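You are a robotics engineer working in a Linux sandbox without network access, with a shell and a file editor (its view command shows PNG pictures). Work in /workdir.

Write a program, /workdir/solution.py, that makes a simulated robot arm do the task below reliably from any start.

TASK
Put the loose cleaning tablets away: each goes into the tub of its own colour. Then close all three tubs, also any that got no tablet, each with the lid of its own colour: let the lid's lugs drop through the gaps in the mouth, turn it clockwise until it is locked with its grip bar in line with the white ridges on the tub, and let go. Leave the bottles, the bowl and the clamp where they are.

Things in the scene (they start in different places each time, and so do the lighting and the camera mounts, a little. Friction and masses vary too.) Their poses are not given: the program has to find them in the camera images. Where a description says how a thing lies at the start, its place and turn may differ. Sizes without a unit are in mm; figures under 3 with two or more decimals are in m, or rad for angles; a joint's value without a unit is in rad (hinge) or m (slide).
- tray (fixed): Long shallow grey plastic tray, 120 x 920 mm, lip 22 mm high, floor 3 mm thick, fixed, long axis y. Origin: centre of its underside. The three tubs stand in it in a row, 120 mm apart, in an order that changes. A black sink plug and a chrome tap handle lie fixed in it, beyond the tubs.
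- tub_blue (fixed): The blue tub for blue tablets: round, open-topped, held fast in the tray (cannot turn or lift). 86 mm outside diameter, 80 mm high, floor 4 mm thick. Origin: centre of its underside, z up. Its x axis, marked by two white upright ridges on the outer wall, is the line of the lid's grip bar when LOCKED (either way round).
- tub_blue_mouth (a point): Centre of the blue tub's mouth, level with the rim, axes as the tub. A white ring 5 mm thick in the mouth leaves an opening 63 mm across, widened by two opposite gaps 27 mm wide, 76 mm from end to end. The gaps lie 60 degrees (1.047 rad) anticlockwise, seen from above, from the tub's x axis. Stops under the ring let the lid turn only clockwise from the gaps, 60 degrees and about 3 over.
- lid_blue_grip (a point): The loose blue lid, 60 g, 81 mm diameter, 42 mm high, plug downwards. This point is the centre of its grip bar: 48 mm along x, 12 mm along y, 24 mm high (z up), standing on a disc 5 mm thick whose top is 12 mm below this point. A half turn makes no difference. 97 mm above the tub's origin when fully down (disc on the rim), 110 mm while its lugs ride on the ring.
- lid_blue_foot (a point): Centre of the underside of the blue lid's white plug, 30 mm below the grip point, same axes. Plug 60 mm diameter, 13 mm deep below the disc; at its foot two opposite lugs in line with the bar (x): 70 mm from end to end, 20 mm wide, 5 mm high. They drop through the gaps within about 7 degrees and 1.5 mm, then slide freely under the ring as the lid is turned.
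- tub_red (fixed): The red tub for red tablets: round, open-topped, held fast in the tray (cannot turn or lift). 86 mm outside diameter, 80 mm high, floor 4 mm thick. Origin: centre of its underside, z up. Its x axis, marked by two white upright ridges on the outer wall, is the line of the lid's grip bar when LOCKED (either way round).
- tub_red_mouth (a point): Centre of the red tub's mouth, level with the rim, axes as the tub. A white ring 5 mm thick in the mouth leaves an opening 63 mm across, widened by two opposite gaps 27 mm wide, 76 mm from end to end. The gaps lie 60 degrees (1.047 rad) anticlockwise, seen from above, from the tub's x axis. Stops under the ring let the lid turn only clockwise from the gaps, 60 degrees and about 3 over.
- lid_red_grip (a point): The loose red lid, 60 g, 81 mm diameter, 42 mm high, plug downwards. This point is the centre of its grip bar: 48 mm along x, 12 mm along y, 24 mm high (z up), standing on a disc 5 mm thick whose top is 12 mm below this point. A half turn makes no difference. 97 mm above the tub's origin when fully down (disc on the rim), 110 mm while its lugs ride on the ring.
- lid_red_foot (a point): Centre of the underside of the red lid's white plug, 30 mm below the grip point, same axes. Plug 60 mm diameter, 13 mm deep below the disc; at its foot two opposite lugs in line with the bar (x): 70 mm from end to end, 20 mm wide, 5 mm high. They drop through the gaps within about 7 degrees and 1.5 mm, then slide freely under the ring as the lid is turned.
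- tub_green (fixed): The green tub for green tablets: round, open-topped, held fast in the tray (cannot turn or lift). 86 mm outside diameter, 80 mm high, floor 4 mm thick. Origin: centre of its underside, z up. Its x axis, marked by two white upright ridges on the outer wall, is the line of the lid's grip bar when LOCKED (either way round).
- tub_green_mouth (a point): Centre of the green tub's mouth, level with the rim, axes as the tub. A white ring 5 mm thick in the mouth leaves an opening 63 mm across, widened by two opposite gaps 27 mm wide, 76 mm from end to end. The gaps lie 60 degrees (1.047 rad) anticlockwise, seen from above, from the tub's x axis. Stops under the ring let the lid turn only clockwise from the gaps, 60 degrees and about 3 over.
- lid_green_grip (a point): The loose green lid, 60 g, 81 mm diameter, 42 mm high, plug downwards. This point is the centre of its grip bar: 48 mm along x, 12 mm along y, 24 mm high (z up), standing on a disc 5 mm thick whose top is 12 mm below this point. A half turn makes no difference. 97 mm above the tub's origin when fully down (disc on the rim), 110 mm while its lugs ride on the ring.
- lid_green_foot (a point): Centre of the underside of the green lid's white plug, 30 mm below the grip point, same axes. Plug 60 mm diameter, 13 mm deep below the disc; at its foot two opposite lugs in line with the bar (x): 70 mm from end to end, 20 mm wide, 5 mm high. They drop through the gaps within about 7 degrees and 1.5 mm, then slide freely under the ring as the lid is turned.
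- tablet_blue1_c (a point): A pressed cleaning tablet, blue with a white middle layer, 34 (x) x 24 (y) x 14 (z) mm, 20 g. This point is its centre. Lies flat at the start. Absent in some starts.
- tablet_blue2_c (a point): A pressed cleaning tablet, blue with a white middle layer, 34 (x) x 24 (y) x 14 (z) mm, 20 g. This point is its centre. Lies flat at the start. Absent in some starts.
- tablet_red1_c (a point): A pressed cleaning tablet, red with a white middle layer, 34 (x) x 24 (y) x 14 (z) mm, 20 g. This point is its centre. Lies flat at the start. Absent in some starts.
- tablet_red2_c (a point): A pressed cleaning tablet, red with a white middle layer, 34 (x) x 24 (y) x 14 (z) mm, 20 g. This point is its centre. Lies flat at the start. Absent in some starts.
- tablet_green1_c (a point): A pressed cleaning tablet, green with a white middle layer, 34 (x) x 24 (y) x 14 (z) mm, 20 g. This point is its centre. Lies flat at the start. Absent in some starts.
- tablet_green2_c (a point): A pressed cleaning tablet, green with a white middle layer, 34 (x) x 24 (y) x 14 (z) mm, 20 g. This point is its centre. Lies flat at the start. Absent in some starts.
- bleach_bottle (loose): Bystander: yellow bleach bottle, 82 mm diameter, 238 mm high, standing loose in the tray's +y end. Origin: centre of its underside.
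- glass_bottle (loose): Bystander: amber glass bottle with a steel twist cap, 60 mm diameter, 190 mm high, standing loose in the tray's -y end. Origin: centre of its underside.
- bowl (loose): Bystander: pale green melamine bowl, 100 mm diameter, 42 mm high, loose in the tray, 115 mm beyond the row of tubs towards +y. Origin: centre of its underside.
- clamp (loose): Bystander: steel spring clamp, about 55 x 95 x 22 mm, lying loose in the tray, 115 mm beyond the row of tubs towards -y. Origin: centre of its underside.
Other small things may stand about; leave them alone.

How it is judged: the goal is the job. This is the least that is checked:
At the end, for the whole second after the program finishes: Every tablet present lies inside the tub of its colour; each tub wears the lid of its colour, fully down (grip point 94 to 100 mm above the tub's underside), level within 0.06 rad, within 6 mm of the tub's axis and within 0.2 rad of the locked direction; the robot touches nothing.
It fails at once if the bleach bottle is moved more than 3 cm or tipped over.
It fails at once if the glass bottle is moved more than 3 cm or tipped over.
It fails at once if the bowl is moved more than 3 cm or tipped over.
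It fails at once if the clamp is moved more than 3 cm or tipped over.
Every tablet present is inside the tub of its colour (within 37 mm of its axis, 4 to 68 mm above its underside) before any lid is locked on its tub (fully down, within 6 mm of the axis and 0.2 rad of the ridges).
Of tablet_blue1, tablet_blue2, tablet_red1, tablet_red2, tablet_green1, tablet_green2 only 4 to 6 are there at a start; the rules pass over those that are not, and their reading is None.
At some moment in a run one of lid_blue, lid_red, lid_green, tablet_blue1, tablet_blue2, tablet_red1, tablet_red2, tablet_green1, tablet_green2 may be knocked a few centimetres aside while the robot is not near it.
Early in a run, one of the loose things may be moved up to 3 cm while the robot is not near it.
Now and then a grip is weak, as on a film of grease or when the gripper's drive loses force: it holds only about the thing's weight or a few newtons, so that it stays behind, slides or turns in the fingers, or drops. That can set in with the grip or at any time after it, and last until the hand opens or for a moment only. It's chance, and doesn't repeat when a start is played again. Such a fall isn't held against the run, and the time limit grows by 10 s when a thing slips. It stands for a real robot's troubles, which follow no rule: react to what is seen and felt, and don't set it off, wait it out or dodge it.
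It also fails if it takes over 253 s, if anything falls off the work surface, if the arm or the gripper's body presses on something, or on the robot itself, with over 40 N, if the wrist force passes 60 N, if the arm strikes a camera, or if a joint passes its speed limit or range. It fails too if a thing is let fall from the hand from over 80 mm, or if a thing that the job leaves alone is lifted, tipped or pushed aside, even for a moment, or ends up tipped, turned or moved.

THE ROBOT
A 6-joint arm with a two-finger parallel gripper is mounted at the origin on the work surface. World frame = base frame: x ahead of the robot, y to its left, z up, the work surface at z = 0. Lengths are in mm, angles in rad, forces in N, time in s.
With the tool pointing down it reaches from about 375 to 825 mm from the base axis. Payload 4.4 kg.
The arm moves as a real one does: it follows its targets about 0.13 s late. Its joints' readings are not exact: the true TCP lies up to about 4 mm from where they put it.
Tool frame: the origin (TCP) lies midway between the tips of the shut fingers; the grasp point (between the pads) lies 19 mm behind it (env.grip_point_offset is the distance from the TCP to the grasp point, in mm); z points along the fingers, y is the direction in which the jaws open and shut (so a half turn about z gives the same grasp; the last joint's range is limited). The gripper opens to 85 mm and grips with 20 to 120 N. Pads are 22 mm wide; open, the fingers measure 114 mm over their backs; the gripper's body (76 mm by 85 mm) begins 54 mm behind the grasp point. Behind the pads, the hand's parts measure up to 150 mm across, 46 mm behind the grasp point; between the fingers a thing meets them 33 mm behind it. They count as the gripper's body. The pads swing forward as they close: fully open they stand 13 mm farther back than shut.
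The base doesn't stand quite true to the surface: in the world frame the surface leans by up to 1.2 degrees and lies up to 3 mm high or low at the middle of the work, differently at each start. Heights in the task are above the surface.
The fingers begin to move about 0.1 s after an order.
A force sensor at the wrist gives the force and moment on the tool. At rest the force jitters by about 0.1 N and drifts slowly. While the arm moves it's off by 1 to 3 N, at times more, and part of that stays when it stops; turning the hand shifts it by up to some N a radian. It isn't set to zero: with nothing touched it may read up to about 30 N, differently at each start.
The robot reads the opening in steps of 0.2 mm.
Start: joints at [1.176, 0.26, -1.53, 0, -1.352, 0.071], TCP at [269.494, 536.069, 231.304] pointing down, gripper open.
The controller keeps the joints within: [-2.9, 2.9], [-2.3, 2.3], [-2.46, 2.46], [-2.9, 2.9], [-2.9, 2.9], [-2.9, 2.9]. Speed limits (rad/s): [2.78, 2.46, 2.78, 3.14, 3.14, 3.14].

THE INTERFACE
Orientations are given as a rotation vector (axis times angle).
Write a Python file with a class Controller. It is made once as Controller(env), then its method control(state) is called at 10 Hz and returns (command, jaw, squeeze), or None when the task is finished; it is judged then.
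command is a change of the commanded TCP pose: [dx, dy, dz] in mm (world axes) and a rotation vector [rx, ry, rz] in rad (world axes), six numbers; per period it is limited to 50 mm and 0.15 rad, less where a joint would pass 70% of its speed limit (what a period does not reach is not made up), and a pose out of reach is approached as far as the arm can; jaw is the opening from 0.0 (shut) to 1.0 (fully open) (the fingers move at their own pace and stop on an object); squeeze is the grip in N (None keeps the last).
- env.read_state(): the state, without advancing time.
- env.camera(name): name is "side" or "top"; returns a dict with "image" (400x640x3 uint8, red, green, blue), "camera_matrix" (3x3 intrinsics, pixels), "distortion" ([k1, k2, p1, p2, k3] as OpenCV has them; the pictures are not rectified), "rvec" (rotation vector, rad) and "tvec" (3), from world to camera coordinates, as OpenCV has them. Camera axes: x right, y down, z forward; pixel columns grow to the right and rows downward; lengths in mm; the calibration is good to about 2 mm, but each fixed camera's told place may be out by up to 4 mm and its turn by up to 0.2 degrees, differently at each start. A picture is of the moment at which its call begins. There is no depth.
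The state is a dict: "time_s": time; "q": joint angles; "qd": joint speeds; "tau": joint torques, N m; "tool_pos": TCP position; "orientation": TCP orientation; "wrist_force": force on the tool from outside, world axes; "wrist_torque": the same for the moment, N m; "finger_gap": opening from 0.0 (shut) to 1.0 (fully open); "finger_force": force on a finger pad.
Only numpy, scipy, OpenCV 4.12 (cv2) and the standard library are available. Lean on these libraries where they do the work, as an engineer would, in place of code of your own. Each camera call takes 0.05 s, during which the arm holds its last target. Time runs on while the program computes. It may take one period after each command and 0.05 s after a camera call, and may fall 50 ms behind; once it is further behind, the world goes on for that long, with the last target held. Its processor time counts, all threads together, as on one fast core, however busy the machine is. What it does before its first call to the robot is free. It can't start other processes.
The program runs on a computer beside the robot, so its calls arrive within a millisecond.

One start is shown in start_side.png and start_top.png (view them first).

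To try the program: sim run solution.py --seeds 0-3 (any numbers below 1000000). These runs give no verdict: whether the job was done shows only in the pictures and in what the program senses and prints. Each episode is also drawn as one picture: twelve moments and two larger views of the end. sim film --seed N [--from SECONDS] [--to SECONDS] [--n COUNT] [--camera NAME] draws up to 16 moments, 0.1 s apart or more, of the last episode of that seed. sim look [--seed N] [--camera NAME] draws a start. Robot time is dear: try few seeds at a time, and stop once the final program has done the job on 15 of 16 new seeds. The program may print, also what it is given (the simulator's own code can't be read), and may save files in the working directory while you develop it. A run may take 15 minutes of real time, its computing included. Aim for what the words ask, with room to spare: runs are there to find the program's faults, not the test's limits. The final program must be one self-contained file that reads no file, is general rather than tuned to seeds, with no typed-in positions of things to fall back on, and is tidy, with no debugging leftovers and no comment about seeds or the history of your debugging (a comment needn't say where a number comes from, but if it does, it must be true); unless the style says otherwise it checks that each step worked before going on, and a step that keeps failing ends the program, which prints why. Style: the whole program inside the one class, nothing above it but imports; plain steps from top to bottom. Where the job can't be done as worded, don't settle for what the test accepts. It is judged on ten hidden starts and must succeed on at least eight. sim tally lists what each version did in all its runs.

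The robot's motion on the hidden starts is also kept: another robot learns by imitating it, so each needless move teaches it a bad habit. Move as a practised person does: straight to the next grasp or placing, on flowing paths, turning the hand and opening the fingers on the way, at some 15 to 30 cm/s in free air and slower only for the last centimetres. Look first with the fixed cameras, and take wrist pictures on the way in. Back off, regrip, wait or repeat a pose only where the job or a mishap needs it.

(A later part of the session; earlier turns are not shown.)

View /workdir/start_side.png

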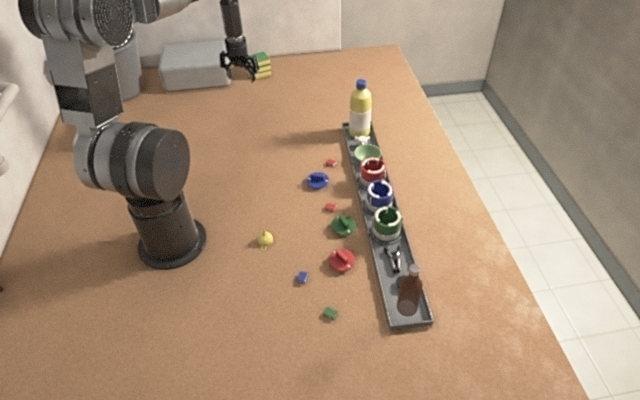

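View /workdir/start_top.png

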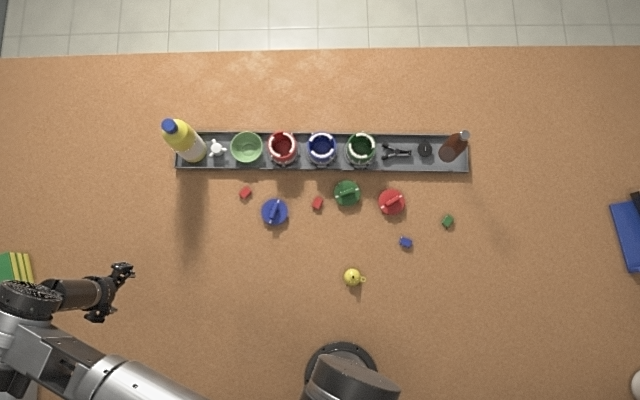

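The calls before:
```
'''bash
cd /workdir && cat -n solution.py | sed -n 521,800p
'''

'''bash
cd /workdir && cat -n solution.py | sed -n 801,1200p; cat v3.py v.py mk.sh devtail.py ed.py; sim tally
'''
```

```text
   521	
   522	    def gap(self):
   523	        return self.FULL_JAW * self.state["finger_gap"]
   524	
   525	    def pad_pivot(self):
   526	        """Where a pad's link ends (along the jaws, behind the TCP), and the link's swing."""
   527	        swing = np.arcsin((self.gap() / 2 - 5.7) / 57.5)
   528	        return self.gap() / 2 + 7.5, 102 - 57.5 * np.cos(swing), swing
   529	
   530	    def holding(self):
   531	        return 7 < self.gap() < 38
   532	
   533	    def learn_error(self, direction, surplus, sigma):
   534	        """Take in that the hand is farther along a direction than thought, unless that is implausible."""
   535	        row = direction @ self.error_rows(self.reading())
   536	        spread = row @ self.error_doubt @ row + sigma ** 2
   537	        if surplus ** 2 < 12 * spread:
   538	            gain = self.error_doubt @ row / spread
   539	            self.error_fit += gain * surplus
   540	            self.error_doubt -= np.outer(gain, row @ self.error_doubt)
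   541	            self.pos += self.error_rows(self.pos) @ gain * surplus
   542	
   543	    # ------------------------------------------------------------------ the first look
   544	
   545	    def survey(self):
   546	        """Find everything in both pictures, fix the table frame, and compare the hand with its readings."""
   547	        top, side = self.picture("top"), self.picture("side")
   548	        for view in (top, side):
   549	            view.cam.table = view.bare
   550	        self.tubs = self.find_tubs(top)
   551	        self.mark_out_table()
   552	        found = [[Record(kind="tub", colour=c, pose=p) for c, p in tubs.items()] + self.find_things(view, [])
   553	                 for view, tubs in ((top, self.tubs), (side, self.find_tubs(side, self.tubs)))]
   554	        self.register_cameras(*found)
   555	        top.cam, side.cam = self.cameras["top"], self.cameras["side"]
   556	        self.things = [t for t in found[0] if t.kind != "tub"]
   557	        self.mark_out_table()
   558	        self.update_things(side)
   559	        self.scenery = self.find_scenery(top)
   560	        self.to_do = Counter((t.kind, t.colour) for t in self.things) | Counter(("lid", c) for c in self.COLOURS)
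   561	
   562	        self.sent = self.state["tool_pos"], Rotation.from_rotvec(self.state["orientation"])
   563	        self.pos, self.yaw = self.reading(), 0.0
   564	        self.yaw = self.hand_yaw()
   565	        for view in (top, side):
   566	            self.locate_hand(view, cluttered=True)
   567	
   568	    def mark_out_table(self):
   569	        """The row of tubs, and the zone in front of the tray where loose things can be picked up."""
   570	        places = np.array([mouth[:2] for mouth in self.tubs.values()])
   571	        self.row = places.mean(0)
   572	        self.along = np.linalg.svd(places - self.row)[2][0]
   573	        self.along *= np.sign(self.along[1])
   574	        self.front = np.array([-self.along[1], self.along[0]])
   575	        if not np.allclose(np.sort((places - self.row) @ self.along), [-120, 0, 120], atol=10):
   576	            raise self.Failure("the three tubs were not found standing in a row")
   577	        reach = np.hypot(self.X, self.Y)
   578	        self.zone = (self.ahead_of_row(np.dstack([self.X, self.Y])) > 56) & (reach > 320) & (reach < 825)
   579	
   580	    def ahead_of_row(self, place):
   581	        return (place[..., :2] - self.row) @ self.front
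   582	
   583	    def register_cameras(self, in_top, in_side):
   584	        """Adjust both cameras and the table plane until the two pictures agree, and move the poses to suit."""
   585	        told = [self.cameras["top"], self.cameras["side"]]
   586	        level = {"tub": 0.0, "lid": self.DISC, "tablet": 12.0}
   587	        noise = {"tub": 0.15, "lid": 0.2, "tablet": 0.5}
   588	
   589	        def point(thing):
   590	            return thing.pose[:3] + level[thing.kind] * self.UP
   591	
   592	        pairs = [(a, b) for a, b in product(in_top, in_side)
   593	                 if (a.kind, a.colour) == (b.kind, b.colour) and np.linalg.norm(a.pose[:2] - b.pose[:2]) < 28]
   594	        pixels = [self.project(cam, [point(pair[k]) for pair in pairs]) for k, cam in enumerate(told)]
   595	        heights = np.array([point(a)[2] for a, _ in pairs])
   596	        sigma = np.array([[noise[a.kind]] for a, _ in pairs])
   597	        self.middle = np.mean([a.pose[:2] for a, _ in pairs], 0)
   598	        pivot = np.array([*self.middle, 0])
   599	        spread = np.array(([2.2] * 3 + [0.0016] * 3) * 2 + [0.011, 0.011, 2.0])
   600	
   601	        def adjusted(p):
   602	            p = p * spread
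   603	            lean = Rotation.from_rotvec([p[12], p[13], 0])
   604	            origin = pivot + p[14] * self.UP - lean.apply(pivot)
   605	            return lean, origin, [Record(K=cam.K, dist=cam.dist, table=cam.table, maps={},
   606	                                         at=lean.inv().apply(cam.at + d[:3] - origin),
   607	                                         R=cam.R @ (Rotation.from_rotvec(d[3:]) * lean).as_matrix())
   608	                                  for cam, d in zip(told, (p[:6], p[6:12]))]
   609	
   610	        def residual(p):
   611	            top, side = adjusted(p)[2]
   612	            miss = (self.project(side, self.unproject(top, pixels[0], heights)) - pixels[1]) / sigma
   613	            return np.concatenate([(miss / (1 + (miss / 2) ** 2) ** 0.25).ravel(), p])
   614	
   615	        self.lean, self.origin, (top, side) = adjusted(least_squares(residual, np.zeros(15)).x)
   616	        self.cameras = {"top": top, "side": side}
   617	        for things, old, new in zip((in_top, in_side), told, (top, side)):
   618	            for thing in things:
   619	                thing.pose[:2] = self.unproject(new, self.project(old, [point(thing)]), point(thing)[2])[0, :2]
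   620	        for a, b in pairs:
   621	            if a.kind == "tub":
   622	                a.pose[:2] = (a.pose[:2] + b.pose[:2]) / 2
   623	
   624	    def find_scenery(self, top):
   625	        """Obstacle points for the tray, the bottles at its ends and anything else that is not bare table."""
   626	        cells = np.dstack([self.X, self.Y])
   627	        ahead, aside = self.ahead_of_row(cells), np.abs((cells - self.row) @ self.along)
   628	        other = (self.from_above(top, top.bare, 16.0) < 0.5) & (ahead > 75)
   629	        for thing in self.things:
   630	            other &= np.linalg.norm(cells - thing.pose[:2], axis=2) > {"lid": 54, "tablet": 32}[thing.kind]
   631	        height = 100.0 * cv2.morphologyEx(other.astype(np.uint8), cv2.MORPH_OPEN, np.ones((7, 7)))
   632	        height[(np.abs(ahead) < 61) & (aside < 500)] = 22.0
   633	        height[(np.abs(ahead) < 50) & (aside > 180) & (aside < 500)] = 45.0
   634	        height[(np.abs(ahead) < 45) & (aside > 350) & (aside < 500)] = 240.0
   635	        points = np.dstack([cells, height])[::2, ::2].reshape(-1, 3)
   636	        return points[points[:, 2] > 0]
   637	
   638	    def find_tubs(self, view, guesses=None):
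   639	        """The mouths' poses, by matching the white ring with its two gaps."""
   640	        white = self.from_above(view, view.white, self.RIM)
   641	        x, y = np.mgrid[-44:45:self.CELL, -44:45:self.CELL]
   642	        disc = (np.hypot(x, y) < 42).astype(np.float32)
   643	        mean, square = (cv2.filter2D(layer, -1, disc / disc.sum()) for layer in (white, white ** 2))
   644	        variation = np.sqrt(np.maximum(square - mean ** 2, 0)) + 10
   645	
   646	        def match(yaw):
   647	            c, s = np.cos(yaw), np.sin(yaw)
   648	            ring = self.cover(self.ring_outline(c * x + s * y, c * y - s * x)[None])
   649	            return cv2.filter2D(white, -1, (ring - np.average(ring, weights=disc)) * disc) / variation
   650	
   651	        def best_mouth(scores, yaws, allowed):
   652	            k, i, j = np.unravel_index(np.argmax(scores * allowed), scores.shape)
   653	            return self.fit_mouth(view, np.array([self.X[i, j], self.Y[i, j], self.RIM, yaws[k]]))
   654	
   655	        def distance(mouth):
   656	            return np.hypot(self.X - mouth[0], self.Y - mouth[1])
   657	
   658	        if guesses:
   659	            return {c: best_mouth(match(m[3])[None], m[3:], distance(m) < 28) for c, m in guesses.items()}
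   660	        yaws = np.arange(0, np.pi, np.pi / 10)
   661	        scores, allowed, mouths = np.array([match(yaw) for yaw in yaws]), np.hypot(self.X, self.Y) > 400, []
   662	        for _ in self.COLOURS:
   663	            mouths.append(best_mouth(scores, yaws, allowed))
   664	            allowed &= distance(mouths[-1]) > 90
   665	        # Glare can pale the colours, so the tubs are only compared with each other.
   666	        tint = self.from_above(view, view.tint, self.RIM)
   667	        mouths.sort(key=lambda m: tint[distance(m) < 24].mean())
   668	        green, others = mouths[0], mouths[1:]
   669	        warmth = self.from_above(view, view.warmth, self.RIM)
   670	        blue, red = sorted(others, key=lambda m: warmth[distance(m) < 24].mean())
   671	        return {"blue": blue, "red": red, "green": green}
   672	
   673	    # ------------------------------------------------------------------ keeping track of the loose things
   674	
   675	    def look(self):
   676	        for name in ("top", "side"):
   677	            self.update_things(self.picture(name))
   678	
   679	    def update_things(self, view):
   680	        self.things = [t for t in self.things if not self.has_gone(view, t)]
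   681	        self.things += self.find_things(view, self.things)
   682	
   683	    def outline(self, thing, grow):
   684	        """Points round the top edge of a lid's disc or of a tablet."""
   685	        angles = np.linspace(0, 2 * np.pi, 32, endpoint=False)
   686	        x, y = np.cos(angles), np.sin(angles)
   687	        if thing.kind == "lid":
   688	            edge = [(40.5 + grow) * x, (40.5 + grow) * y, np.full(32, self.DISC)]
   689	        else:
   690	            square = np.maximum(np.abs(x), np.abs(y))
   691	            edge = [(17 + grow) * x / square, (12 + grow) * y / square, np.full(32, 14.0)]
   692	        return self.place_points(thing.pose, np.column_stack(edge))
   693	
   694	    def has_gone(self, view, thing):
   695	        """Whether bare table shows where a thing should be."""
   696	        return self.sample(view.bare, self.project(view.cam, self.outline(thing, -3))).mean() > 0.2
   697	
   698	    def in_full_view(self, view, thing):
   699	        """Whether the arm leaves a thing and its surroundings uncovered."""
   700	        coloured = cv2.dilate(np.any(list(view.masks.values()), 0).astype(np.uint8), np.ones((5, 5))) > 0
   701	        uncovered = view.bare | ~view.cam.table | coloured
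   702	        return self.sample(uncovered, self.project(view.cam, self.outline(thing, 12))).mean() > 0.9
   703	
   704	    def find_things(self, view, known):
   705	        """The lids and tablets in a picture, other than the known ones."""
   706	        things = []
   707	
   708	        def erase(mask, thing):
   709	            cells = (self.outline(thing, 9)[:, :2] - self.MAP[::2]) / self.CELL
   710	            cv2.fillConvexPoly(mask, np.rint(cells[:, ::-1]).astype(np.int32), 0)
   711	
   712	        for colour in self.COLOURS:
   713	            mask = self.from_above(view, view.masks[colour], 16.0) * self.zone
   714	            lids = [t for t in known if (t.kind, t.colour) == ("lid", colour)]
   715	            for thing in known:
   716	                if thing.colour == colour:
   717	                    erase(mask, thing)
   718	            for kind, size, least in [("lid", 31, 0.65)] + [("tablet", 13, 0.42)] * 2:
   719	                _, filled, _, (j, i) = cv2.minMaxLoc(cv2.blur(mask, (size, size)))
   720	                if filled < least or not self.to_be_expected(kind, colour, lids):
   721	                    continue
   722	                thing = Record(kind=kind, colour=colour, pose=np.array([self.X[i, j], self.Y[i, j], 0.0, 0.0]))
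   723	                if kind == "lid":
   724	                    thing.pose = self.fit_lid(view, colour, thing.pose)
   725	                    lids.append(thing)
   726	                else:
   727	                    thing.pose = self.fit_tablet(view, colour, thing.pose, lids)
   728	                erase(mask, thing)
   729	                if self.in_full_view(view, thing):
   730	                    things.append(thing)
   731	        for tablet, lid in product(things, known + things):
   732	            if (tablet.kind, lid.kind) == ("tablet", "lid") and np.linalg.norm(tablet.pose[:2] - lid.pose[:2]) < 38:
   733	                tablet.pose[2] = self.DISC
   734	        return things
   735	
   736	    def to_be_expected(self, kind, colour, lids):
   737	        return kind == "tablet" or not (lids or colour in self.locked)
   738	
   739	    # ------------------------------------------------------------------ the hand and the lid in it
   740	
   741	    def hand_parts(self):
   742	        """Corner points of the gripper's convex parts: (across the pads, along the jaws, behind the TCP)."""
   743	        y, h, swing = self.pad_pivot()
   744	        knuckle = (y + 18, h + 4.5)
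   745	        crank = (30.6 + 31.7 * np.cos(0.66 - swing), 108 - 31.7 * np.sin(0.66 - swing))
   746	        links = [((y - 4, h - 41), (y - 4, h - 8), 11, 3.3), ((y - 2, h - 34), (y, h), 7, 5.5),
   747	                 ((y, h), knuckle, 6, 4.5), (knuckle, crank, 11, 4), (crank, (30.6, 108), 11, 4),
   748	                 ((y, h), (13.2, 102), 15, 3)]
   749	        parts = [[(x, side * (end[0] + dy), end[1] + dh)
   750	                  for end, x, dy, dh in product((a, b), (-half, half), (-r, r), (-r, r))]
   751	                 for a, b, half, r in links for side in (1, -1)]
   752	        circle = [(np.cos(a), np.sin(a)) for a in np.linspace(0, 2 * np.pi, 16)]
   753	        parts.append([(0, -34, 69), (0, 34, 69)] + [(36 * c, 36 * s, z) for c, s in circle for z in (126, 177)])
   754	        parts.append([(28 * c, 28 * s, z) for c, s in circle for z in (150, 260)])
   755	        return [np.array(part) + 2 * self.UP for part in parts]
   756	
   757	    def locate_hand(self, view, cluttered=False):
   758	        """Match the gripper's dark outline in a picture, to learn the error of the TCP's reading."""
   759	        tcp, axes = self.tcp(), self.hand_turn().as_matrix() * [1, -1, -1]
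   760	        centre = tcp + 55 * self.UP
   761	        box = self.window(view, centre, 100)
   762	        seen = np.minimum(view.light[box], 1)
   763	        drawn = np.zeros(np.multiply(seen.shape, 8), np.uint8)
   764	        for part in self.hand_parts():
   765	            pixels = (self.project(view.cam, tcp + part @ axes.T) - [box[1].start, box[0].start]) * 8 + 3.5
   766	            cv2.fillConvexPoly(drawn, cv2.convexHull(np.rint(pixels).astype(np.int32)), 255)
   767	        drawn = cv2.resize(drawn, seen.shape[::-1], interpolation=cv2.INTER_AREA) / np.float32(-255)
   768	        seen, drawn = (np.dstack([cv2.Sobel(a, -1, 1, 0), cv2.Sobel(a, -1, 0, 1)]) for a in (seen, drawn))
   769	        if not cluttered:
   770	            seen *= cv2.erode(view.cam.table[box].astype(np.uint8), np.ones((3, 3)))[..., None]
   771	        score = cv2.matchTemplate(seen, drawn[6:-6, 6:-6], cv2.TM_CCORR_NORMED)
   772	        _, best, _, (j, i) = cv2.minMaxLoc(score[1:-1, 1:-1])
   773	        if best > 0.3:
   774	            pixel = self.project(view.cam, [centre]) + self.peak(score, i + 1, j + 1) - 6
   775	            shift = self.unproject(view.cam, pixel, centre[2])[0] - centre
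   776	            ray = centre - view.cam.at
   777	            across = np.cross(ray, self.UP)
   778	            for direction, sigma in ((across, 1.0), (np.cross(ray, across), 1.5)):
   779	                direction = direction / np.linalg.norm(direction)
   780	                self.learn_error(direction, direction @ (tcp + shift - self.tcp()), sigma)
   781	
   782	    def locate_held_lid(self, lid, doubt):
   783	        """Measure where the lid hangs in the hand, which also takes out the reading error here."""
   784	        foot = self.sight_lid(lid.colour, self.tcp() + self.hang, self.hand_yaw(), doubt, held=True)
   785	        if foot is not None:
   786	            self.hang = foot - self.tcp()
   787	
   788	    def sight_lid(self, colour, guess, yaw, doubt, held=False):
   789	        """A lid's foot, from its white marks in both cameras, or None if no mark is seen.
   790	
   791	        It is looked for at the guess and lower down. The doubt about the guess settles what one
   792	        camera alone cannot tell.
   793	        """
   794	        start = self.tcp()
   795	        shots = [(self.picture(name), held * (self.tcp() - start)) for name in ("side", "top")]
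   796	
   797	        def marks_near(foot):
   798	            found = []
   799	            for (view, moved), end in product(shots, (1, -1)):
   800	                outward = end * self.heading(yaw)
```

```text
   801	                offset = self.MARK * outward + self.DISC * self.UP + moved
   802	                to_camera = view.cam.at - foot
   803	                behind_bar = outward @ to_camera < -0.3 * np.linalg.norm(to_camera)
   804	                if not behind_bar and (mark := self.find_mark(view, colour, foot + offset)):
   805	                    found.append((view.cam, offset, *mark))
   806	            return found
   807	
   808	        sightings = marks_near(guess)
   809	        if not any(cam is self.cameras["side"] for cam, *_ in sightings):
   810	            lower = marks_near(guess - self.PLUG * self.UP)
   811	            if len(lower) > len(sightings):
   812	                sightings, guess = lower, guess - self.PLUG * self.UP
   813	        if not sightings:
   814	            return None
   815	        if len({id(cam) for cam, *_ in sightings}) > 1:
   816	            doubt = np.maximum(doubt, 3)
   817	
   818	        def residual(foot):
   819	            misses = [(self.project(cam, foot + offset) - pixel) / sigma for cam, offset, pixel, sigma in sightings]
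   820	            return np.concatenate(misses + [(foot - guess) / doubt])
   821	        return least_squares(residual, guess, loss="soft_l1", f_scale=2.0, max_nfev=15).x + shots[-1][1]
   822	
   823	    def find_mark(self, view, colour, place):
   824	        """The pixel and uncertainty of a small white spot amid the lid's colour near a place, if there is one."""
   825	        box = self.window(view, place, 20)
   826	        corner = np.array([box[1].start, box[0].start])
   827	        white = self.blur(view.white[box], 0.6)
   828	        angles = np.linspace(0, 2 * np.pi, 16, endpoint=False)
   829	        circle = 2.6 * np.column_stack([np.cos(angles), np.sin(angles)])
   830	        best, best_score = None, 0.0
   831	        for i, j in np.argwhere((white == cv2.dilate(white, np.ones((3, 3))))[3:-3, 3:-3]) + 3:
   832	            spot = self.peak(white, i, j)
   833	            around = self.sample(white, spot + circle)
   834	            rise = white[i, j] - np.median(around)
   835	            contrast = rise / (np.median(around) + 5)
   836	            coloured = self.sample(view.masks[colour][box], spot + circle).mean()
   837	            # The white lug and the ring show just below a mark, but as streaks.
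   838	            streak = max(around[0], around[8]) > white[i, j] - 0.45 * rise
   839	            distance = np.linalg.norm(spot + corner - self.project(view.cam, place))
   840	            score = min(contrast, 0.8) * np.exp(-(distance / 2.5) ** 2)
   841	            if contrast > 0.42 and coloured > 0.55 and distance < 3.5 and not streak and score > best_score:
   842	                best, best_score = (spot + corner, 0.15 + 0.5 * (1 - coloured) + 0.4 * max(0.8 - contrast, 0)), score
   843	        return best
   844	
   845	    # ------------------------------------------------------------------ fitting shapes to a picture
   846	
   847	    def fit_mouth(self, view, pose):
   848	        box = self.window(view, pose[:3], 50)
   849	        cut = self.slicer(view, box)
   850	        seen = view.white[box] / np.percentile(view.white[box], 97)
   851	
   852	        def residual(p):
   853	            x, y = cut(p, 0, -2.5, -5)
   854	            ring = self.ring_outline(x, y)
   855	            inside = self.cover(np.hypot(x[:1], y[:1]) - 38)
   856	            top = self.cover(ring[:1])
   857	            layers = [self.blur(layer, 0.55) for layer in (top, (self.cover(ring) - top) * inside, inside)]
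   858	            return self.misfit(seen, layers + [np.ones_like(top)], weight)
   859	
   860	        for _ in range(2):
   861	            weight = self.cover(np.hypot(*cut(pose, 0)) - 41.5)
   862	            pose = self.refine(residual, pose)
   863	        return pose
   864	
   865	    def fit_lid(self, view, colour, pose):
   866	        """The coloured outline gives the place, and the two white marks give the yaw."""
   867	        box = self.window(view, pose[:3] + 20 * self.UP, 56)
   868	        cut = self.slicer(view, box)
   869	        seen, weight = self.colour_evidence(view, colour, box)
   870	        white = view.white[box]
   871	        spots = np.maximum(white - cv2.medianBlur(white, 5), 0) / (np.median(white) + 20)
   872	
   873	        def residual(p):
   874	            body, marks = self.lid_layers(cut, p)
   875	            return np.concatenate([self.misfit(seen, [self.blur(body - marks, 1.3)], weight),
   876	                                   (1.5 * face * (spots - self.blur(marks, 0.55))).ravel()])
   877	
   878	        face = 0.0
   879	        pose = self.refine(residual, pose, free=[0, 1])
   880	        face = self.cover(np.hypot(*cut(pose, self.DISC)) - 39)
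   881	        return self.refine(residual, self.best_yaw(residual, pose, 20))
   882	
   883	    def fit_tablet(self, view, colour, pose, lids):
   884	        box = self.window(view, pose[:3] + 10 * self.UP, 30)
   885	        cut = self.slicer(view, box)
   886	        seen, weight = self.colour_evidence(view, colour, box)
   887	        for lid in lids:
   888	            weight *= self.blur(self.lid_layers(cut, lid.pose)[0], 1.3) < 0.1
   889	
   890	        def residual(p):
   891	            x, y = cut(p, 14, 9, 5, 0)
   892	            block = np.maximum(np.abs(x) - 17, np.abs(y) - 12)
   893	            return self.misfit(seen, [self.blur(0.6 * self.cover(block[:1]) + 0.4 * self.cover(block), 1.3)], weight)
   894	
   895	        pose = self.refine(residual, pose, free=[0, 1])
   896	        return self.refine(residual, self.best_yaw(residual, pose, 6))
   897	
   898	    def lid_layers(self, cut, pose):
   899	        """How much of each pixel the lid covers, and how much its marks do."""
   900	        x, y = cut(pose, self.DISC, self.PLUG)
   901	        disc = self.cover(np.hypot(x, y) - 40.5)
   902	        marks = self.cover(np.maximum(np.abs(np.abs(x[:1]) - self.MARK) - 5, np.abs(y[:1]) - 2))
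   903	        x, y = cut(pose, 18, 24, 30, 36, 42)
   904	        bar = self.cover(np.maximum(np.abs(x) - 24, np.abs(y) - 6))
   905	        return np.maximum(disc, bar), marks * (1 - bar)
   906	
   907	    def colour_evidence(self, view, colour, box):
   908	        """A colour's strength in each pixel, and weights that leave out things of other colours."""
   909	        tint = view.tint[box] * (-1 if colour == "green" else 1)
   910	        own = view.masks[colour][box]
   911	        others = np.any([view.masks[c][box] for c in self.COLOURS if c != colour], 0).astype(np.uint8)
   912	        return tint / (np.percentile(tint[own], 60) if own.any() else 100), 1.0 - cv2.dilate(others, np.ones((3, 3)))
   913	
   914	    def slicer(self, view, box):
   915	        """A function that gives where the pixels' rays cross some levels of a thing, in the thing's axes."""
   916	        rays = self.rays(view.cam, np.dstack(np.mgrid[box][::-1]))
   917	        slope_x, slope_y = rays[..., 0] / rays[..., 2], rays[..., 1] / rays[..., 2]
   918	
   919	        def cut(pose, *levels):
   920	            eye = view.cam.at - pose[:3]
   921	            depth = np.array(levels)[:, None, None] - eye[2]
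   922	            x, y = eye[0] + depth * slope_x, eye[1] + depth * slope_y
   923	            c, s = np.cos(pose[3]), np.sin(pose[3])
   924	            return c * x + s * y, c * y - s * x
   925	        return cut
   926	
   927	    @staticmethod
   928	    def ring_outline(x, y):
   929	        """Signed distance from the white ring in a mouth, with its gaps along x."""
   930	        r = np.hypot(x, y)
   931	        return np.maximum(np.maximum(31.5 - r, r - 38), 13.5 - np.abs(y))
   932	
   933	    @staticmethod
   934	    def cover(distance):
   935	        """The share of each pixel inside a shape, from its signed distances on one or more levels."""
   936	        return np.clip(0.5 - distance.min(0) / 3.5, 0, 1)
   937	
   938	    @staticmethod
   939	    def misfit(seen, layers, weight):
   940	        """What is left of a picture after the best mix of the layers is taken off."""
   941	        columns = np.stack([(layer * weight).ravel() for layer in layers], 1)
   942	        wanted = (seen * weight).ravel()
   943	        return wanted - columns @ np.linalg.lstsq(columns, wanted, rcond=None)[0]
   944	
   945	    @staticmethod
   946	    def best_yaw(residual, pose, count):
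   947	        poses = [pose + [0, 0, 0, yaw] for yaw in np.linspace(0, np.pi, count, endpoint=False)]
   948	        return min(poses, key=lambda p: np.sum(residual(p) ** 2))
   949	
   950	    @staticmethod
   951	    def refine(residual, pose, free=(0, 1, 3)):
   952	        """Robust least squares over some of a pose's entries, which are scaled to start at 10."""
   953	        units = np.diag([1, 1, 1, 0.03])[list(free)]
   954	        best = least_squares(lambda p: residual(pose + (p - 10) @ units), np.full(len(free), 10.0), diff_step=0.02,
   955	                             loss="soft_l1", f_scale=0.2, xtol=2e-3, ftol=1e-3, max_nfev=12)
   956	        return pose + (best.x - 10) @ units
   957	
   958	    # ------------------------------------------------------------------ pictures and geometry
   959	
   960	    def picture(self, name):
   961	        """Take a picture and split it into layers. The tint is zero on the table and on anything grey."""
   962	        self.state = self.env.read_state()
   963	        shot = self.env.camera(name)
   964	        if name not in self.cameras:
   965	            turn = cv2.Rodrigues(np.asarray(shot["rvec"], float))[0]
   966	            self.cameras[name] = Record(K=shot["camera_matrix"], dist=shot["distortion"], R=turn,
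   967	                                        at=-turn.T @ shot["tvec"], maps={})
   968	        r, g, b = cv2.split(shot["image"].astype(np.float32))
   969	        total = r + g + b + 15
   970	        light = np.maximum(np.maximum(r, g), b)
   971	        light /= np.median(light[::8, ::8])
   972	        tint = r - 2 * g + b
   973	        tint -= np.median((tint / total)[::8, ::8]) * total
   974	        masks = {"red": (tint > 0.11 * total) & (r - b > 0.13 * total),
   975	                 "green": (tint < -0.1 * total) & (g - r > 0.005 * total),
   976	                 "blue": b - np.maximum(r, g) > 0.035 * total}
   977	        bare = (np.abs(tint) < 0.06 * total) & (r - b > 0.11 * total) & (light > 0.35)
   978	        return Record(cam=self.cameras[name], light=light, tint=tint, warmth=r - b, masks=masks, bare=bare,
   979	                      white=np.minimum(np.minimum(r, g), b))
   980	
   981	    def from_above(self, view, layer, height):
   982	        """A layer of a picture as a map of the plane at a height."""
   983	        if height not in view.cam.maps:
   984	            points = np.dstack([self.X, self.Y, np.full_like(self.X, height)])
   985	            view.cam.maps[height] = self.project(view.cam, points).astype(np.float32)
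   986	        return cv2.remap(layer.astype(np.float32), view.cam.maps[height], None, cv2.INTER_LINEAR)
   987	
   988	    def window(self, view, centre, radius):
   989	        """The rows and columns of a picture that show a ball round a point."""
   990	        u, v = np.rint(self.project(view.cam, centre)).astype(int)
   991	        n = int(radius * view.cam.K[0, 0] / np.linalg.norm(centre - view.cam.at)) + 2
   992	        rows, columns = view.white.shape
   993	        return np.s_[max(v - n, 0):min(v + n + 1, rows), max(u - n, 0):min(u + n + 1, columns)]
   994	
   995	    @staticmethod
   996	    def project(cam, points):
   997	        """Pixels of points. The lenses have radial distortion only."""
   998	        p = (np.asarray(points, float) - cam.at) @ cam.R.T
   999	        p = p[..., :2] / p[..., 2:]
  1000	        r2 = (p * p).sum(-1, keepdims=True)
  1001	        return p * (1 + r2 * (cam.dist[0] + r2 * (cam.dist[1] + r2 * cam.dist[4]))) * np.diag(cam.K)[:2] + cam.K[:2, 2]
  1002	
  1003	    @staticmethod
  1004	    def rays(cam, pixels):
  1005	        flat = cv2.undistortPoints(pixels.reshape(-1, 1, 2).astype(float), cam.K, cam.dist)
  1006	        return flat.reshape(pixels.shape) @ cam.R[:2] + cam.R[2]
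  1007	
  1008	    def unproject(self, cam, pixels, heights):
  1009	        rays = self.rays(cam, pixels)
  1010	        return cam.at + rays * ((heights - cam.at[2]) / rays[:, 2])[:, None]
  1011	
  1012	    @staticmethod
  1013	    def sample(layer, pixels):
  1014	        u, v = np.clip(np.rint(pixels).astype(int), 0, np.array(layer.shape[::-1]) - 1).T
  1015	        return layer[v, u]
  1016	
  1017	    @staticmethod
  1018	    def peak(layer, i, j):
  1019	        """The (column, row) of a maximum, to a fraction of a pixel."""
  1020	        steps = [0.5 * (a - c) / min(a - 2 * b + c, -1e-9) for a, b, c in (layer[i, j - 1:j + 2], layer[i - 1:i + 2, j])]
  1021	        return np.clip(steps, -1, 1) + [j, i]
  1022	
  1023	    @staticmethod
  1024	    def blur(layer, sigma):
  1025	        return cv2.GaussianBlur(layer, (0, 0), sigma, borderType=cv2.BORDER_REPLICATE)
  1026	
  1027	    @staticmethod
  1028	    def heading(yaw):
  1029	        return np.array([np.cos(yaw), np.sin(yaw), 0.0])
  1030	
  1031	    def place_points(self, pose, points):
  1032	        return Rotation.from_rotvec(pose[3] * self.UP).apply(points) + pose[:3]
import pickle,glob,cv2,numpy as np
from solution import *
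np.set_printoptions(precision=2,suppress=True,linewidth=250)
for f in sorted(glob.glob('data/s*.pkl'),key=lambda f:int(f[6:].split('_')[0])):
    d=pickle.load(open(f,'rb')); c=Controller(Record(camera=lambda n:d[n][0],read_state=lambda:d['state']))
    c.survey(); out=f[5:9]+' %d'%len(c.things)
    for n in('top','side'):
        v=c.picture(n); im=d[n][0]['image'].astype(float); r,g,b=cv2.split(im); tot=r+g+b+15
        def at(t,L): return np.median(c.sample(L,c.project(v.cam,c.outline(t,-6))))
        m=lambda col,L:min([at(t,L) for t in c.things if t.colour==col])
        out+=' |%s tab %s R %.2f %.2f G %.2f %.2f B %.2f %.2f tabw %.2f'%(n,np.median(im[200:330,250:330].reshape(-1,3),0).astype(int),m('red',v.tint/tot),m('red',(r-b)/tot),m('green',-v.tint/tot),m('green',(g-r)/tot),m('blue',(b-np.maximum(r,g))/tot),m('blue',v.tint/tot),np.median((r-b)/tot))
        got=c.find_things(v,[]); out+=' n%d gone%.2f'%(len(got),max(c.sample(v.bare,c.project(v.cam,c.outline(t,-3))).mean() for t in c.things))
    print(out,min(int(c.plan_grasp(t).room) for t in c.things))
import pickle,glob,cv2,numpy as np
from solution import *
T=[]
for f in sorted(glob.glob('data/s*.pkl'),key=lambda f:int(f[6:].split('_')[0]))[8:]:
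    d=pickle.load(open(f,'rb')); c=Controller(Record(camera=lambda n:d[n][0],read_state=lambda:d['state']))
    im=d['top'][0]['image'][...,::-1].copy()
    try:
        c.survey()
        for t in c.things: cv2.polylines(im,[np.rint(c.project(c.cameras['top'],c.outline(t,7))).astype(np.int32)],True,(255,255,255))
    except Exception as e: print(f,e)
    T.append(im[100:300,130:520])
cv2.imwrite('a.png',np.vstack([np.hstack(T[i:i+4]) for i in range(0,32,4)]))
(cat solution.py devtail.py; echo "VERBOSE=${1:-1}; TOUCH=${2:-0}") > dev.py


import pickle, os, time
np.set_printoptions(precision=2, suppress=True, linewidth=200)
Base = Controller
class Controller(Base):
    def __init__(s, env):
        s.real = env; s.name = 'logs/%d_%d.pkl' % (time.time() % 1e6, os.getpid()); s.f = open(s.name, 'wb'); print(s.name); s.tag = ''
        Base.__init__(s, Record(camera=s.cam, read_state=env.read_state))
    def put(s, k, v):
        if s.f.tell() > 3e7: s.part = getattr(s, 'part', 0) + 1; s.f = open(s.name + '.%02d' % s.part, 'wb')
        pickle.dump((k, v), s.f); s.f.flush()
    def cam(s, n):
        st = s.real.read_state(); d = s.real.camera(n); s.put('shots', (n, st, d, s.tag)); return d
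    def note(s, *a):
        if VERBOSE: print('%.1f' % s.state['time_s'], *a)
        s.put('notes', (s.state['time_s'], a))
    def survey(s):
        Base.survey(s); s.put('cal', (s.lean, s.origin, {k: Record(**{**vars(c), 'maps': {}}) for k, c in s.cameras.items()}, s.tubs))
        s.note('survey', [(t.kind[0] + t.colour[0], t.pose[:2].round().tolist()) for t in s.things])
    def locate_hand(s, v, *a, **k):
        s.obs = []; Base.locate_hand(s, v, *a, **k); s.note('hand', s.reading(), np.array(s.obs), 'e', s.reading_error(s.reading()))
    def learn_error(s, d, x, sg):
        s.obs.append(x); Base.learn_error(s, d, x, sg)
    def find_mark(s, v, *a):
        r = Base.find_mark(s, v, *a); s.nm += '-' if r is None else '%d' % min(9, r[1] * 10); return r
    def sight_lid(s, c, g, yaw, *a, **k):
        s.nm = ''; s.tag = 'sight'; r = Base.sight_lid(s, c, g, yaw, *a, **k); s.tag = ''
        s.note('sight', c, s.nm, None if r is None else (r - s.tubs[c][:3]), 'vs tcp', None if r is None else r - s.tcp(), 'yaw', round(yaw, 3), 'e', s.reading_error(s.reading())); return r
    def update_things(s, v):
        b = list(s.things); Base.update_things(s, v)
        f = lambda A, B: [(t.kind[0] + t.colour[0], t.pose.round(1).tolist()) for t in A if not any(t is u for u in B)]
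        if f(b, s.things) or f(s.things, b): s.note('gone', f(b, s.things), 'new', f(s.things, b))
    def grip(s, kind):
        yield from Base.grip(s, kind); s.note('grip', kind, round(s.gap(), 1), round(s.state['finger_force']), s.tcp(), s.tcp() - s.pos)
    def touch_table(s, p):
        s.obs = []; yield from Base.touch_table(s, p); s.note('touch', np.array(s.obs), s.reading_error(s.pos))
    def lower_lid(s, m):
        g = Base.lower_lid(s, m); at = None
        while True:
            try: c = next(g)
            except StopIteration as e: s.note('lowered', 'at ring', at, 'F', e.value[:3], 'nudge', m[:2] - min(s.tubs.values(), key=lambda t: np.linalg.norm(t[:2] - m[:2]))[:2]); return e.value
            if (s.tcp() + s.hang - m)[2] > 0 or at is None: at = s.tcp() + s.hang - m
            yield c
    def plan_grasp(s, t):
        g = Base.plan_grasp(s, t); t.room = g.room; t.op = g.opening; return g
    def pick_up(s, t):
        s.note('pick', t.kind, t.colour, t.pose.copy(), 'room %.0f open %.0f' % (t.room, t.op)); return Base.pick_up(s, t)
    def control(s, st):
        t0 = time.process_time()
        try:
            r = Base.control(s, st)
        except Exception:
            import traceback; print(traceback.format_exc()); r = None
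        s.put('states', (st, getattr(s, 'sent', [None])[0], getattr(s, 'yaw', 0), s.jaw, time.process_time() - t0))
        if r is None:
            s.tag = 'end'; s.cam('side'); s.cam('top')
        return r
import re
s=open('solution.py').read()
def rep(a,b):
    global s
    assert s.count(a)==1,(s.count(a),a); s=s.replace(a,b)
def method(name,new):
    global s
    m=re.search(r'^    def %s\(.*?(?=^    (def |@|# ---)|\Z)'%name,s,re.S|re.M); assert m,name
    s=s[:m.start()]+(new.strip('\n')+'\n\n' if new else '')+s[m.end():]
def save(): open('solution.py','w').write(s.rstrip('\n')+'\n')
version 1, probe.py: 8 runs, on seeds 0-7; peak wrist force 0 N, highest fall 0 mm, largest shift of a thing to be left alone 0 mm
version 2, dev.py: 1 runs, on seeds 0; peak wrist force 60 N, highest fall 0 mm, largest shift of a thing to be left alone 0 mm
version 3, dev.py: 1 runs, on seeds 0; peak wrist force 38 N, highest fall 40 mm, largest shift of a thing to be left alone 0 mm
version 4, dev.py: 3 runs, on seeds 1-3; peak wrist force 57 N, highest fall 41 mm, largest shift of a thing to be left alone 0 mm
version 5, dev.py: 3 runs, on seeds 1-3; peak wrist force 34 N, highest fall 42 mm, largest shift of a thing to be left alone 0 mm
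version 6, probe.py: 32 runs, on seeds 100-131; peak wrist force 0 N, highest fall 0 mm, largest shift of a thing to be left alone 0 mm
The program as it stands hasn't run.
```

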